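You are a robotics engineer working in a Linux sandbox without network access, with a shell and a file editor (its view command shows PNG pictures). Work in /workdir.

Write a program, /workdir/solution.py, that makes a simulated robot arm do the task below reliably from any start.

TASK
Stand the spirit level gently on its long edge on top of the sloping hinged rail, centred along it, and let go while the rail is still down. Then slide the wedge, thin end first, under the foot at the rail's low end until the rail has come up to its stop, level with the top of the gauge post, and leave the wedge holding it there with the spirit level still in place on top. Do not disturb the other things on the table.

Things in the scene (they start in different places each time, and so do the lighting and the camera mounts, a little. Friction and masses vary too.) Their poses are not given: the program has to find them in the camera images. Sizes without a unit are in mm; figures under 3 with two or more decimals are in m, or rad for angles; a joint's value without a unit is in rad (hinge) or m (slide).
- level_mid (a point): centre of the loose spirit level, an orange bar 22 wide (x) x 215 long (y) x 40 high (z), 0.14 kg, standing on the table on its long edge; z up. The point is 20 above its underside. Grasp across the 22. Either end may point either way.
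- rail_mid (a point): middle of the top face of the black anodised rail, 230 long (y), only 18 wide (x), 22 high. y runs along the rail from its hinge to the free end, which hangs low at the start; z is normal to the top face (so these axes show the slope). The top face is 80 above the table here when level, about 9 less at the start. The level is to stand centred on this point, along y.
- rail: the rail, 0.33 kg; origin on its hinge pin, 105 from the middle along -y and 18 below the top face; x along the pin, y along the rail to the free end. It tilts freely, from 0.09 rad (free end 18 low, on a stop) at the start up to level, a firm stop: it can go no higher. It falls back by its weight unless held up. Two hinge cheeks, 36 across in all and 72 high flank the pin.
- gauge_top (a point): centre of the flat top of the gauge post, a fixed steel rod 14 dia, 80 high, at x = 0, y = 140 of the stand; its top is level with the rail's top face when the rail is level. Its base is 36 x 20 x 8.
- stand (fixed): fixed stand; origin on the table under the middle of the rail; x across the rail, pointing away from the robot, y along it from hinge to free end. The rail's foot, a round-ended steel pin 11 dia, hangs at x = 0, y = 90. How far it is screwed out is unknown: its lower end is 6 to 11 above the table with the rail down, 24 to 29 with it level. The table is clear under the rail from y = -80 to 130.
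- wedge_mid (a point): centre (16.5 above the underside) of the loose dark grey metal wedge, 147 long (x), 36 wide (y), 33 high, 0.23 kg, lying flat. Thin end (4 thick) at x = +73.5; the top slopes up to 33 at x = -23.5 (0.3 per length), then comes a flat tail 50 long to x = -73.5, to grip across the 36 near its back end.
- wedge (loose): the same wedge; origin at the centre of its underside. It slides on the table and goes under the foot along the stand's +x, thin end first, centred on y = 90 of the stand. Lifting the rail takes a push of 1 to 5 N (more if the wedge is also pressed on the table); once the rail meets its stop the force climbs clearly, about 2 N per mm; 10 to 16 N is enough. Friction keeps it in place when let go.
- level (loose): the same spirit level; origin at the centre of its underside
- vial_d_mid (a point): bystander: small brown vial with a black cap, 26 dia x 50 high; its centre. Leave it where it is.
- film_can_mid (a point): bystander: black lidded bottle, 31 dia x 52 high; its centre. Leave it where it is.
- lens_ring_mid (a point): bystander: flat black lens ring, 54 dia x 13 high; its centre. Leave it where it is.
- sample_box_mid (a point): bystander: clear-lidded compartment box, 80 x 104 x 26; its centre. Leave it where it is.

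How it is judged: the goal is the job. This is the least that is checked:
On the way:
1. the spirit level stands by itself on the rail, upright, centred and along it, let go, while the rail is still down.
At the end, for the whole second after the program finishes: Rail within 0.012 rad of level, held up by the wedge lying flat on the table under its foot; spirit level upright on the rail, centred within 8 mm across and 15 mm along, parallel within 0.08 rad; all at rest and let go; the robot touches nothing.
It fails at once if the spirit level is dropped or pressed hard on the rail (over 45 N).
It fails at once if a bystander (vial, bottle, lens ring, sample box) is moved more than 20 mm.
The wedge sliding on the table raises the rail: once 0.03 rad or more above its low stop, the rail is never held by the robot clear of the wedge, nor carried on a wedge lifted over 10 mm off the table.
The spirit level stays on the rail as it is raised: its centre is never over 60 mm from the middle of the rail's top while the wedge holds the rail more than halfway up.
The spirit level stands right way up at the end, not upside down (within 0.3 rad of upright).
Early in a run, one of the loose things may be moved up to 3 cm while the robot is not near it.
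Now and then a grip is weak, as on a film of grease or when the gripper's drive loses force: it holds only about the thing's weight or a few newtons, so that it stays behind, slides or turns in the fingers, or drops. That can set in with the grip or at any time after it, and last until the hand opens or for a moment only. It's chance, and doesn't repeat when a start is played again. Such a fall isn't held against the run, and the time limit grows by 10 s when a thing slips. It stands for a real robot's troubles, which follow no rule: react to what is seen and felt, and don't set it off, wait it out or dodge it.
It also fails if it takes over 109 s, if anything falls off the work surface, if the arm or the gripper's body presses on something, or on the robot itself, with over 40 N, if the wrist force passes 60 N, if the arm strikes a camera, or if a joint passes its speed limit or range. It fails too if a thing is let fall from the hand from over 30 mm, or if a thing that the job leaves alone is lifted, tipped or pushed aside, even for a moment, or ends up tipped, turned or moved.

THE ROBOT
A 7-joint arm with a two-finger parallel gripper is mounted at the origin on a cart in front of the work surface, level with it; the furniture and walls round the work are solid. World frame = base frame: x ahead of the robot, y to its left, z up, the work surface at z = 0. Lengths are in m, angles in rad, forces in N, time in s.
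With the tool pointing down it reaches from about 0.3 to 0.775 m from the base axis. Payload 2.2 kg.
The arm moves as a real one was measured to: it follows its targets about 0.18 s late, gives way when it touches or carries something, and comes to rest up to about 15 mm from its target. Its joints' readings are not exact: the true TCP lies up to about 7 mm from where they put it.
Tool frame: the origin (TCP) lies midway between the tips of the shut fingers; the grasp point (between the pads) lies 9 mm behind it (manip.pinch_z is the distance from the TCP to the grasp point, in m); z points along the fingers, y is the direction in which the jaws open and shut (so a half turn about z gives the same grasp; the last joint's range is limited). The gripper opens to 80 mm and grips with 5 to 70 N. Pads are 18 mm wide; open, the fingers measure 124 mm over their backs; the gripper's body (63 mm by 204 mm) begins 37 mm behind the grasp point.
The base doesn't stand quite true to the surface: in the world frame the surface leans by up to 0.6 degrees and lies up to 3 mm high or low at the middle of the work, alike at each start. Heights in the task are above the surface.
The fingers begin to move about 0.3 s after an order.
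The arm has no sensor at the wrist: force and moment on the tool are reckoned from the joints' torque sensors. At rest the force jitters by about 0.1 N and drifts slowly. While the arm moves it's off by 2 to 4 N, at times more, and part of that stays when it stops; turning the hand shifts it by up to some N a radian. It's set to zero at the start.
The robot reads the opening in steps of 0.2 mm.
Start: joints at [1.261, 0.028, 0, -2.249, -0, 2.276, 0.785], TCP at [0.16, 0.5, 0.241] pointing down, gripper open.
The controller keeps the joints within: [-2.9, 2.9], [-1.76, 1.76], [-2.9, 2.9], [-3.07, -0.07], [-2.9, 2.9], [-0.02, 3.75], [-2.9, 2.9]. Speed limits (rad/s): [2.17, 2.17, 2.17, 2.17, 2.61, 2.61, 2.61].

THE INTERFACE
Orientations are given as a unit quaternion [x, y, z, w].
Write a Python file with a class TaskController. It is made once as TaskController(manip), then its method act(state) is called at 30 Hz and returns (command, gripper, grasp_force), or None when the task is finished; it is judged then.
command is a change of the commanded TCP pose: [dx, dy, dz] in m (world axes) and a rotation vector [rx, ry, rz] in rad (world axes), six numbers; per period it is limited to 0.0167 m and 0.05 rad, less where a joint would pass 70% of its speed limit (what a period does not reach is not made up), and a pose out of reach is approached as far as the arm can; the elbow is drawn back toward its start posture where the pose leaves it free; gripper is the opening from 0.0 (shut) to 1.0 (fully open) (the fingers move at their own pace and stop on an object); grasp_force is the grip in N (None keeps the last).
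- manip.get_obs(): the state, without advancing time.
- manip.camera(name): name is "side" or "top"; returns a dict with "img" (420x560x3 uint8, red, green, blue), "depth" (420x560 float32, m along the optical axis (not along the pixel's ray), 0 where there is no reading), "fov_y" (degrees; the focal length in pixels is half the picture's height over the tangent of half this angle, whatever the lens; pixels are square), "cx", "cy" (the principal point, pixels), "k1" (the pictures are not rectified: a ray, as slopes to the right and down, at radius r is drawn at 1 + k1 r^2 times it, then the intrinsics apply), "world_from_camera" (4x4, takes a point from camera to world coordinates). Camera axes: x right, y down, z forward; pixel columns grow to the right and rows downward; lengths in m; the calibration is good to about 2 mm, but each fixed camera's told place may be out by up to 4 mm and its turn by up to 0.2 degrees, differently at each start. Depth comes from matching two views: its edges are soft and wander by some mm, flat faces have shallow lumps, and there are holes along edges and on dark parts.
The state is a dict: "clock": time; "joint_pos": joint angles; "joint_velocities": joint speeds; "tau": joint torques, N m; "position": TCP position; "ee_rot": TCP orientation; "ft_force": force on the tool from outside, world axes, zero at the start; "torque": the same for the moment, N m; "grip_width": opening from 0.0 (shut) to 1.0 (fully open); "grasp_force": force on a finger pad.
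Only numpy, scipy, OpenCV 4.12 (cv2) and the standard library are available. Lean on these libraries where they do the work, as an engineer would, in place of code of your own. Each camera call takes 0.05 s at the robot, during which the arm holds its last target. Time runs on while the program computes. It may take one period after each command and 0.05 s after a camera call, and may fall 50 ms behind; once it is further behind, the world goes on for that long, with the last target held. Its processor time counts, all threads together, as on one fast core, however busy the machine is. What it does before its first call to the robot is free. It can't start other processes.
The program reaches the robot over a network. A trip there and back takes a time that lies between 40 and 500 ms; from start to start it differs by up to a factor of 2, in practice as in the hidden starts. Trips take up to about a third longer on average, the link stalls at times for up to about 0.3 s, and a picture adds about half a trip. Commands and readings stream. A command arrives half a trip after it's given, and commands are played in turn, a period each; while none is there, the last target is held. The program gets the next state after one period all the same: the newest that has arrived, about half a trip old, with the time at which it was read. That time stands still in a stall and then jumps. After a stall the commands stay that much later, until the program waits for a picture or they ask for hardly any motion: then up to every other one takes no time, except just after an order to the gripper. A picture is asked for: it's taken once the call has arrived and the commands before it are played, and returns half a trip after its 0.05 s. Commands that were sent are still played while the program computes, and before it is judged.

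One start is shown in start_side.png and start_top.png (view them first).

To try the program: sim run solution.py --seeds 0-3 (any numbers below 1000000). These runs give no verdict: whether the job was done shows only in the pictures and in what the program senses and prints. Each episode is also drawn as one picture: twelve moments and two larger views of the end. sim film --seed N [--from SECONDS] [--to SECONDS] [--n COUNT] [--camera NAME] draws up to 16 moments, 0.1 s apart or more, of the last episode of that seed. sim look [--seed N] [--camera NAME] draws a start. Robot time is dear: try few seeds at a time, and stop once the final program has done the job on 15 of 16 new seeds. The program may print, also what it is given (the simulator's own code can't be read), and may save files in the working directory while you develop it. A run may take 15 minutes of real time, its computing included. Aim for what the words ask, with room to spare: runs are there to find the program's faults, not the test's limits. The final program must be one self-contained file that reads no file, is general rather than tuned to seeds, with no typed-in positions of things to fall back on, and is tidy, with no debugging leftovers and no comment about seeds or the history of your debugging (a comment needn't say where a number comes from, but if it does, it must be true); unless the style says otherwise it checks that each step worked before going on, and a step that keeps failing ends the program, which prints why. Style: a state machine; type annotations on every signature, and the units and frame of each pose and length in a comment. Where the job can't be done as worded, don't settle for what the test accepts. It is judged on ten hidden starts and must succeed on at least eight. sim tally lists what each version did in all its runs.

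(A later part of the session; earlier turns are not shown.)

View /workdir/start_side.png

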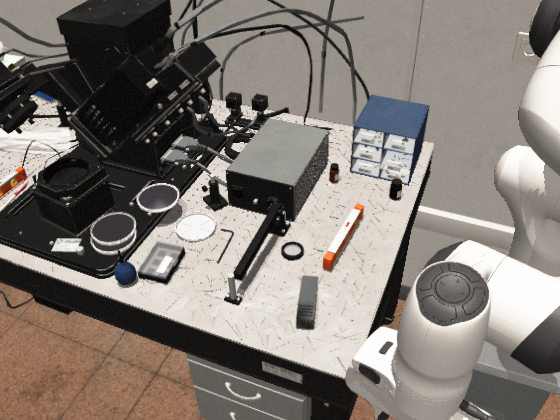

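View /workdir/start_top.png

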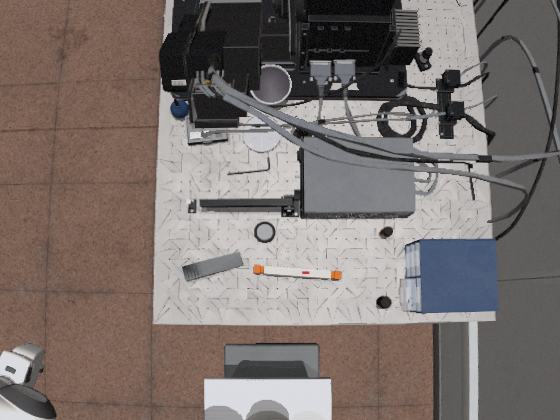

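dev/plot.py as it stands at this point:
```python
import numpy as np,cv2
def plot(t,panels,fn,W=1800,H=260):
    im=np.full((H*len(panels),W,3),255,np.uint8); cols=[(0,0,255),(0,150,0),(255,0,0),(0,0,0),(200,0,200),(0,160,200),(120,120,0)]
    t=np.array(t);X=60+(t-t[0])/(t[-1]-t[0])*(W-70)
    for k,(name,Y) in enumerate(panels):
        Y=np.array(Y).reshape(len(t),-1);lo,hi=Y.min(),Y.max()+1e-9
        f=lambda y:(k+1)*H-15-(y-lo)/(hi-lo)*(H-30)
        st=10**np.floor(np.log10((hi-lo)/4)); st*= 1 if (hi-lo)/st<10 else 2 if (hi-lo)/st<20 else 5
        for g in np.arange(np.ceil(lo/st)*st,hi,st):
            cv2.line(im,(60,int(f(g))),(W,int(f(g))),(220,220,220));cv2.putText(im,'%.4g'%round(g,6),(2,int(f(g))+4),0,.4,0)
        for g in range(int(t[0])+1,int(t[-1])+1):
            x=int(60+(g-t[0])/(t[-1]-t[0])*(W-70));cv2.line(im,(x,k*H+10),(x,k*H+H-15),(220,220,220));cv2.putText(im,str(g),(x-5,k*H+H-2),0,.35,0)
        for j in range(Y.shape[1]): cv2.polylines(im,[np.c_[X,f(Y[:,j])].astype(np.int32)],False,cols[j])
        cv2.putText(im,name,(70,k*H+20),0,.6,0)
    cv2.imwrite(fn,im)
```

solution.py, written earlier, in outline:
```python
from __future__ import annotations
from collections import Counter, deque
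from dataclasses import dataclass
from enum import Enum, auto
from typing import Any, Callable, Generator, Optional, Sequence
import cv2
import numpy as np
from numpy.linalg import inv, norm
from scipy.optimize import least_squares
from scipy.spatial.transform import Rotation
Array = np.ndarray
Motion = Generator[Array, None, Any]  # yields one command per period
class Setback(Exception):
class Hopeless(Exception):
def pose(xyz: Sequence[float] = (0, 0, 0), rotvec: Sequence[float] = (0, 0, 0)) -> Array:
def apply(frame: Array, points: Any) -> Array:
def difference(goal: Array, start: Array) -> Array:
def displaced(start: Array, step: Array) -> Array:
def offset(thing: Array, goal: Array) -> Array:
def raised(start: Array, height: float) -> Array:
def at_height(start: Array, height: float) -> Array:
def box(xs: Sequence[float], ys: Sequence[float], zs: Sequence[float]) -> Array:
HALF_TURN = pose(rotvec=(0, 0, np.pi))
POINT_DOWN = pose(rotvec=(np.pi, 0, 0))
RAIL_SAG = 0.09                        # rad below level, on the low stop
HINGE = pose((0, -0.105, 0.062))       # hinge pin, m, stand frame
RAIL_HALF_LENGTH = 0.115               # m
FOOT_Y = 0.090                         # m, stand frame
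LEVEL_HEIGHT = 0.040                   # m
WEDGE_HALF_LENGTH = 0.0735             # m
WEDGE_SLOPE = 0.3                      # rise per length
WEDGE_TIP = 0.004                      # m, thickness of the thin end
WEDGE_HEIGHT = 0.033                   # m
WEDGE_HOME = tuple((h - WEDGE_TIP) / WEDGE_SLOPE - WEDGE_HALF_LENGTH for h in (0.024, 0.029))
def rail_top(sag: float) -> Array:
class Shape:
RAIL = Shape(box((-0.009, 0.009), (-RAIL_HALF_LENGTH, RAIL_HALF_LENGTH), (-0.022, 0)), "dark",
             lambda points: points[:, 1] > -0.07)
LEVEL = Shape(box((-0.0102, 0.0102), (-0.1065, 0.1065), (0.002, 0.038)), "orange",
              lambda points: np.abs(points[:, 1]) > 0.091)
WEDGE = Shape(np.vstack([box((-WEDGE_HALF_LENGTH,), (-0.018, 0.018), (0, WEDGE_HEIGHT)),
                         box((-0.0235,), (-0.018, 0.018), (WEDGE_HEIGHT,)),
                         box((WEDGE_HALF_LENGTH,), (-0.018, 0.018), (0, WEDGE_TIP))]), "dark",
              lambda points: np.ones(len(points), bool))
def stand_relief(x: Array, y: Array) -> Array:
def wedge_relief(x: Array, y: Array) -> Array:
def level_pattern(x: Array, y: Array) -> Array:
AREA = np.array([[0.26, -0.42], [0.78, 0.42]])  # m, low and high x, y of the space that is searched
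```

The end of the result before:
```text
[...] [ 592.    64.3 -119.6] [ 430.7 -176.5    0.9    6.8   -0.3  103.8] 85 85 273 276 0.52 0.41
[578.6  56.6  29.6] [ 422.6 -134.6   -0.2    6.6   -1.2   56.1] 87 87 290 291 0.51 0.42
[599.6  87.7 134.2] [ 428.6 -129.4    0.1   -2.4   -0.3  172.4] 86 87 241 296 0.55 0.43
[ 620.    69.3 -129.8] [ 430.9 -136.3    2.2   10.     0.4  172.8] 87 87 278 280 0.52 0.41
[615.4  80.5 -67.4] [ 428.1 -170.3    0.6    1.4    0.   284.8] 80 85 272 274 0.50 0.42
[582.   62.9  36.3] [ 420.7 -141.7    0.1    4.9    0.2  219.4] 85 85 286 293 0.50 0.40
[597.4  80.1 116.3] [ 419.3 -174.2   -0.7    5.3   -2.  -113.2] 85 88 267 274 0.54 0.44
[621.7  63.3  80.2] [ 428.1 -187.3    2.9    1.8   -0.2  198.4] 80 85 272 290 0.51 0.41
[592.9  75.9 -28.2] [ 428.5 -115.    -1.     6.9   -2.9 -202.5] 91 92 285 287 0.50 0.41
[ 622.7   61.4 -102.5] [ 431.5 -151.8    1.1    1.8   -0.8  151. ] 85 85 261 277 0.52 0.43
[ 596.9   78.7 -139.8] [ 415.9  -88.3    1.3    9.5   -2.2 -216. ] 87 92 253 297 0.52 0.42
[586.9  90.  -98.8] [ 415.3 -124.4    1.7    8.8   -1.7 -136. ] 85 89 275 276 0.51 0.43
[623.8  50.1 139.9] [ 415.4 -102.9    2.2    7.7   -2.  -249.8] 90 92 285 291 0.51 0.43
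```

```bash
cd /workdir; python3 dev/mk.py; time sim run dev/run.py --seeds 0-1
```

```text
seed 0: ran (98.09 s, 2.77 s of it while the program computed)
  peaks (forces smoothed over 0.04 s; joint_speed as a share of its limit): {'wrist_N': 15.02, 'joint_speed': 0.62}
  printed:
    [0.0 survey] [2.2 inspect] level: -135.7 mm across, -281.8 mm along, turned -0.128 rad, tilted 0.067 rad; wedge at x = -181.3 mm
    [3.5 pick_level] PICK_LEVEL: the level has been moved
    [7.5 recover] [14.1 inspect] level: -128.9 mm across, -267.4 mm along, turned -0.133 rad, tilted 0.005 rad; wedge at x = -181.3 mm
    [15.2 pick_level] [22.8 carry_level] [28.2 set_level] 
       seen 29.1 [-4.7 -2.2 13.4  3.7 -2.9 -1.3] inhand chg [-5.2 -0.2 -2.4  7.7 -0.5 -4.4] (61, 70)
    
       seen 34.0 [ 4.1  3.  -4.6 61.  -7.  16.5] inhand chg [ 1.5  1.7 -3.7 58.7 -0.5 16.1] (62, 68)
    
       seen 40.7 [  0.3  -1.5   5.9 -63.4  -4.4 -18.3] inhand chg [ -1.1  -1.5   5.7 -63.2  -0.2 -18.4] (54, 63)
    
       seen 47.4 [-2.   0.9 -2.  34.3 -0.7 17.1] inhand chg [ 0.7  1.2 -3.2 29.8 -0.1 13.2] (64, 66)
    [52.2 inspect] level: -2.3 mm across, 1.1 mm along, turned 0.007 rad, tilted -0.096 rad; wedge at x = -181.3 mm
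    [53.3 pick_wedge] [58.7 carry_wedge] 
       seen 62.8 [ -5.5   5.3  22.4   6.9   4.5 -16.7] inhand chg [ -1.2   2.6   0.8   0.    7.1 -23.9] (127, 191)
    
       seen 68.5 [ 3.4  1.7  0.7  2.5  4.2 10.3] inhand chg [ 1.3  0.2 -0.  -0.9 12.9  5. ] (173, 190)
    [68.5 push_wedge] [83.6 inspect] INSPECT: the wedge is not to be seen lying flat
    [85.1 recover] [87.7 inspect] INSPECT: the level is not to be seen
    [88.7 recover] [91.6 inspect] INSPECT: the wedge is not to be seen lying flat
    [93.0 recover] [95.6 inspect] INSPECT: the level is not to be seen
    Giving up: INSPECT failed 4 times
    LOG /workdir/data/run_111967682.pkl trip 0.17 armerr [-4.1  0.6  0. ]
seed 1: ran (54.9 s, 1.42 s of it while the program computed)
  peaks (forces smoothed over 0.04 s; joint_speed as a share of its limit): {'wrist_N': 14.87, 'joint_speed': 0.47}
  printed:
    [0.0 survey] [2.5 inspect] level: -198.2 mm across, -192.7 mm along, turned 0.035 rad, tilted -0.013 rad; wedge at x = -147.7 mm
    [4.2 pick_level] PICK_LEVEL: the level has been moved
    [8.4 recover] [15.1 inspect] level: -209.7 mm across, -210.1 mm along, turned 0.036 rad, tilted -0.022 rad; wedge at x = -147.8 mm
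    [16.6 pick_level] [24.7 carry_level] [30.0 set_level] 
       seen 31.0 [-5.6 -1.  16.4 22.5 -2.1 -4.9] inhand chg [-5.9  0.7  0.3 25.7 -0.8 -0.2] (58, 64)
    
       seen 35.9 [ 3.4  1.4 -3.1 33.  -5.7  8.4] inhand chg [ 1.   1.  -2.1 34.1 -0.4 10.6] (56, 62)
    
       seen 46.6 [  2.2   0.8  -3.   32.  -10.2  -1.7] inhand chg [ 0.2  0.8  0.3 33.4 -0.6 -3.4] (53, 58)
    [51.9 inspect] Giving up in INSPECT: the level has fallen on its side
    LOG /workdir/data/run_77615308.pkl trip 0.28 armerr [-4.7 -0.6 -0.1]
seed 0 drawn, picture: /workdir/pics/film_17_0.png
seed 1 drawn, picture: /workdir/pics/film_17_1.png
2 run

real	1m21.191s
user	0m0.023s
sys	0m0.005s
```

View /workdir/pics/film_17_0.png

```bash
cd /workdir; cat > dev/lg.py <<'E'
import sys,pickle; sys.path[:0]=['.','dev']
from solution import *; from plot import plot
np.set_printoptions(precision=1,suppress=True,linewidth=200)
def load(n): return pickle.load(open('data/run_%s.pkl'%n,'rb'))
def views(L,i): return [View(L['shots'][j][2],L['cal'][L['shots'][j][0]]) for j in (i-2,i-1)]
def crop(v,c,S=75,Z=3,ov=()):
    c=np.clip(v.project(np.array([c]))[0].astype(int)-S,0,[560-2*S,420-2*S])
    im=cv2.resize(np.ascontiguousarray(v.raw[c[1]:c[1]+2*S,c[0]:c[0]+2*S,::-1]),None,fx=Z,fy=Z,interpolation=cv2.INTER_CUBIC)
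    for sh,T in ov:
        for q in v.project(apply(T,outline(v,sh,T)[0])): cv2.circle(im,tuple(((q-c+.5)*Z).astype(int).tolist()),1,(255,80,0),-1)
    return im
def sheet(L,idx=None,S=75,Z=3,centre=None):
    T=[]
    for i in idx or range(4,len(L['shots'])+1,2):
        V=views(L,i);F=[f for f in L['fits'] if f[0]==i]
        for v,j in zip(V,(i-2,i-1)): v.raw=L['shots'][j][2]['img']
        c=centre if centre is not None else np.mean([f[3][:3,3] for f in F],0) if F else (.5,.05,0)
        im=np.hstack([crop(v,c,S,Z,[(LEVEL if f[1]=='L' else WEDGE,f[3]) for f in F]) for v in V])
        cv2.putText(im,'%d t=%.1f '%(i,L['shots'][i-1][1])+' '.join('%s%d/%d'%(f[1],f[4],f[5]) for f in F),(5,18),0,.6,(0,200,0),2);T.append(im)
    if len(T)%2:T.append(T[0]*0)
    cv2.imwrite('pics/s.png',np.vstack([np.hstack(T[i:i+2]) for i in range(0,len(T),2)]))
def curves(L,a,b):
    S=[s for s in L['st'] if a<=s[0]['clock']<=b];t=[s[0]['clock'] for s in S]
    P=np.array([s[1][:3,3] for s in S])*1000;D=np.array([difference(s[1],s[2]) for s in S])*1000
    plot(t,[('pos-median',np.clip(P-np.median(P,0),-60,60)),('tcp-target mm',np.clip(D[:,:3],-20,20)),('rot',np.clip(D[:,3:],-40,40)),('F',[s[0]['ft_force'] for s in S]),('M',[s[0]['torque'] for s in S]),('width,gf',[(s[0]['grip_width']*80,s[0]['grasp_force']) for s in S])],'pics/c.png',H=220)
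if __name__=='__main__':
    L=load(sys.argv[1]); exec(sys.argv[2])
E
python3 dev/lg.py 111967682 "sheet(L,[6,10,12,14,20,22,24,26,28,30]);curves(L,28,82)"
```

View /workdir/pics/s.png

View /workdir/pics/c.png

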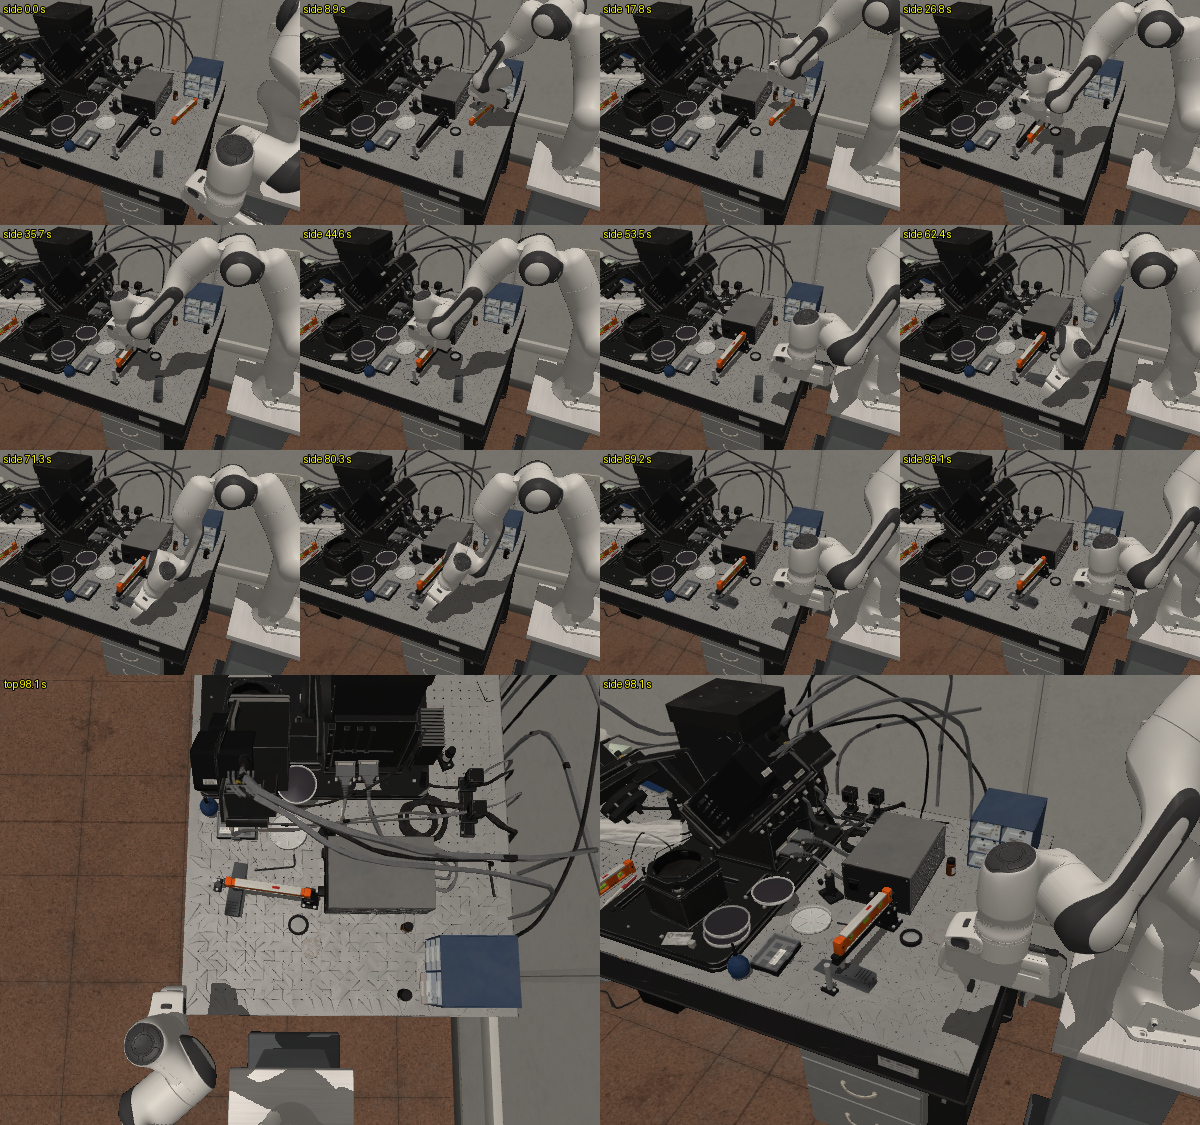

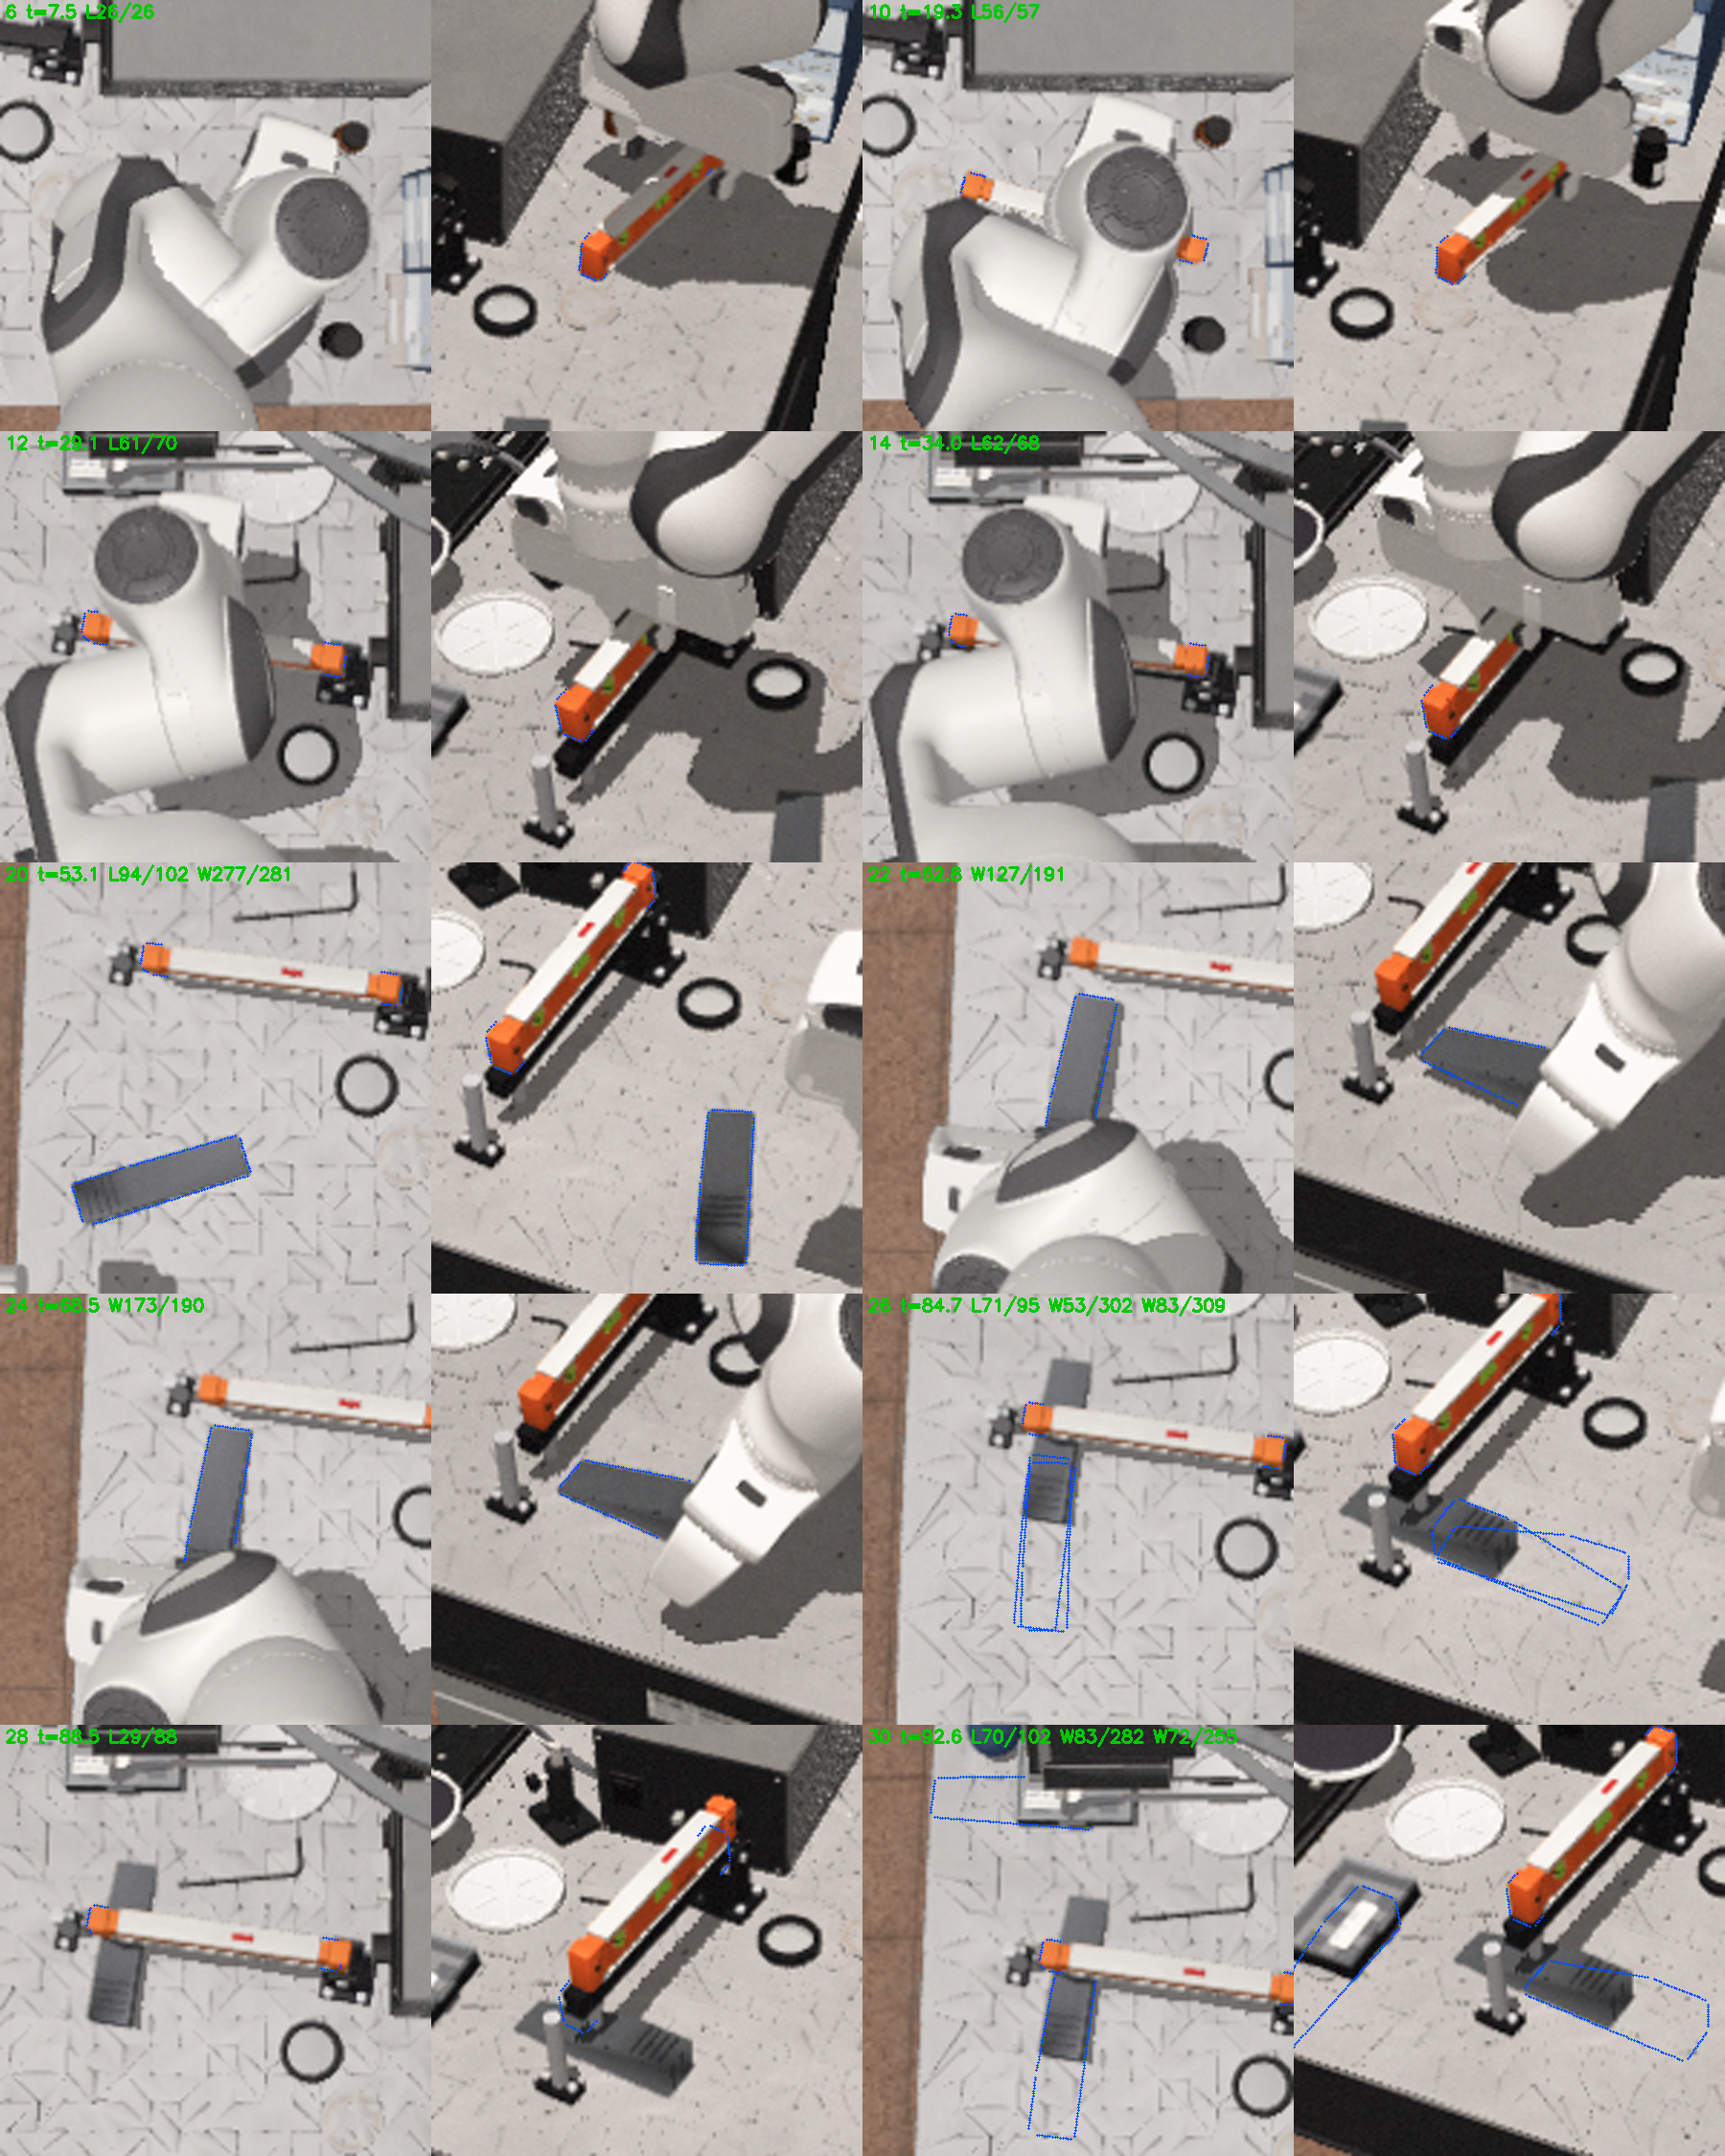

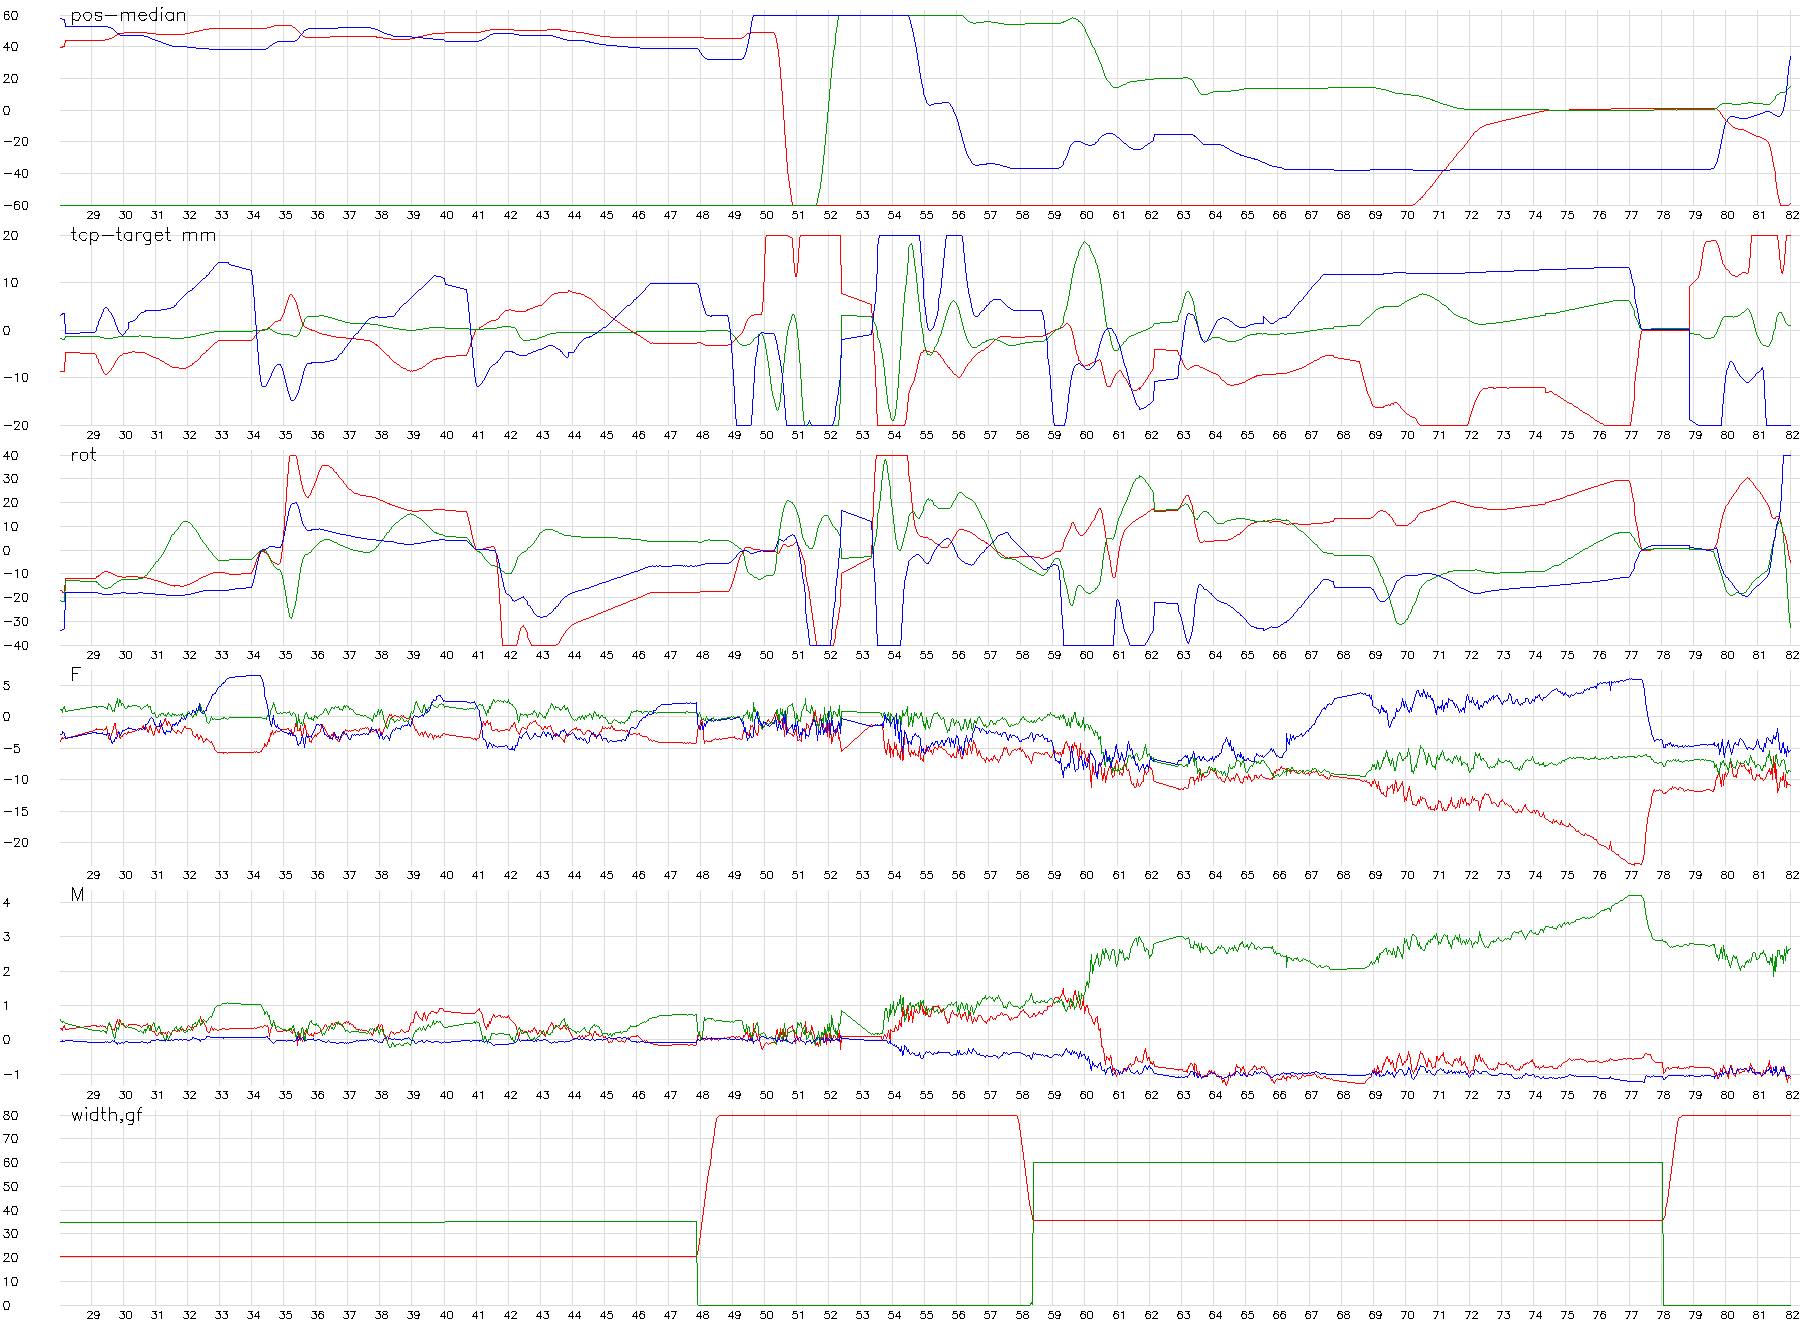

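```bash
cd /workdir; python3 dev/lg.py 77615308 "sheet(L,[4,6,8,10,12,14,16,18]);curves(L,16,52)"; python3 dev/lg.py 111967682 "
for f in L['fits'][5:12]: print(f[0],f[1],difference(f[2],np.eye(4))*1000,difference(f[3],np.eye(4))*1000,f[4:])"
```

View /workdir/pics/s.png

View /workdir/pics/c.png

```text
2 R [ 609.8   61.6   70.7  -89.8    6.9 -147.1] [ 610.2   62.    70.7  -89.8    6.9 -146.7] (139, 149)
4 L [ 429.9 -198.4   -4.   -11.5    1.8 -310.8] [ 432.1 -198.1   -5.8   66.7  -11.3 -273.8] (62, 62)
4 W [0. 0. 0. 0. 0. 0.] [ -0.3 -16.1   0.    0.    0.  -29.7] (1, 31)
4 W [  438.    166.      0.      0.      0.  -1241.6] [  438.8   161.5     0.      0.      0.  -1257.6] (276, 281)
6 L [ 432.1 -198.1   -5.8   66.7  -11.3 -273.8] [ 446.8 -185.6   -4.7   66.2  -13.2 -217.3] (26, 26)
8 L [ 441.9 -186.4   -4.4  -11.1    1.3 -240.8] [ 440.8 -184.8    1.5    4.8   -2.1 -278.7] (70, 73)
8 W [  438.8   161.5     0.      0.      0.  -1257.6] [  438.7   161.5     0.      0.      0.  -1257.5] (276, 281)
```

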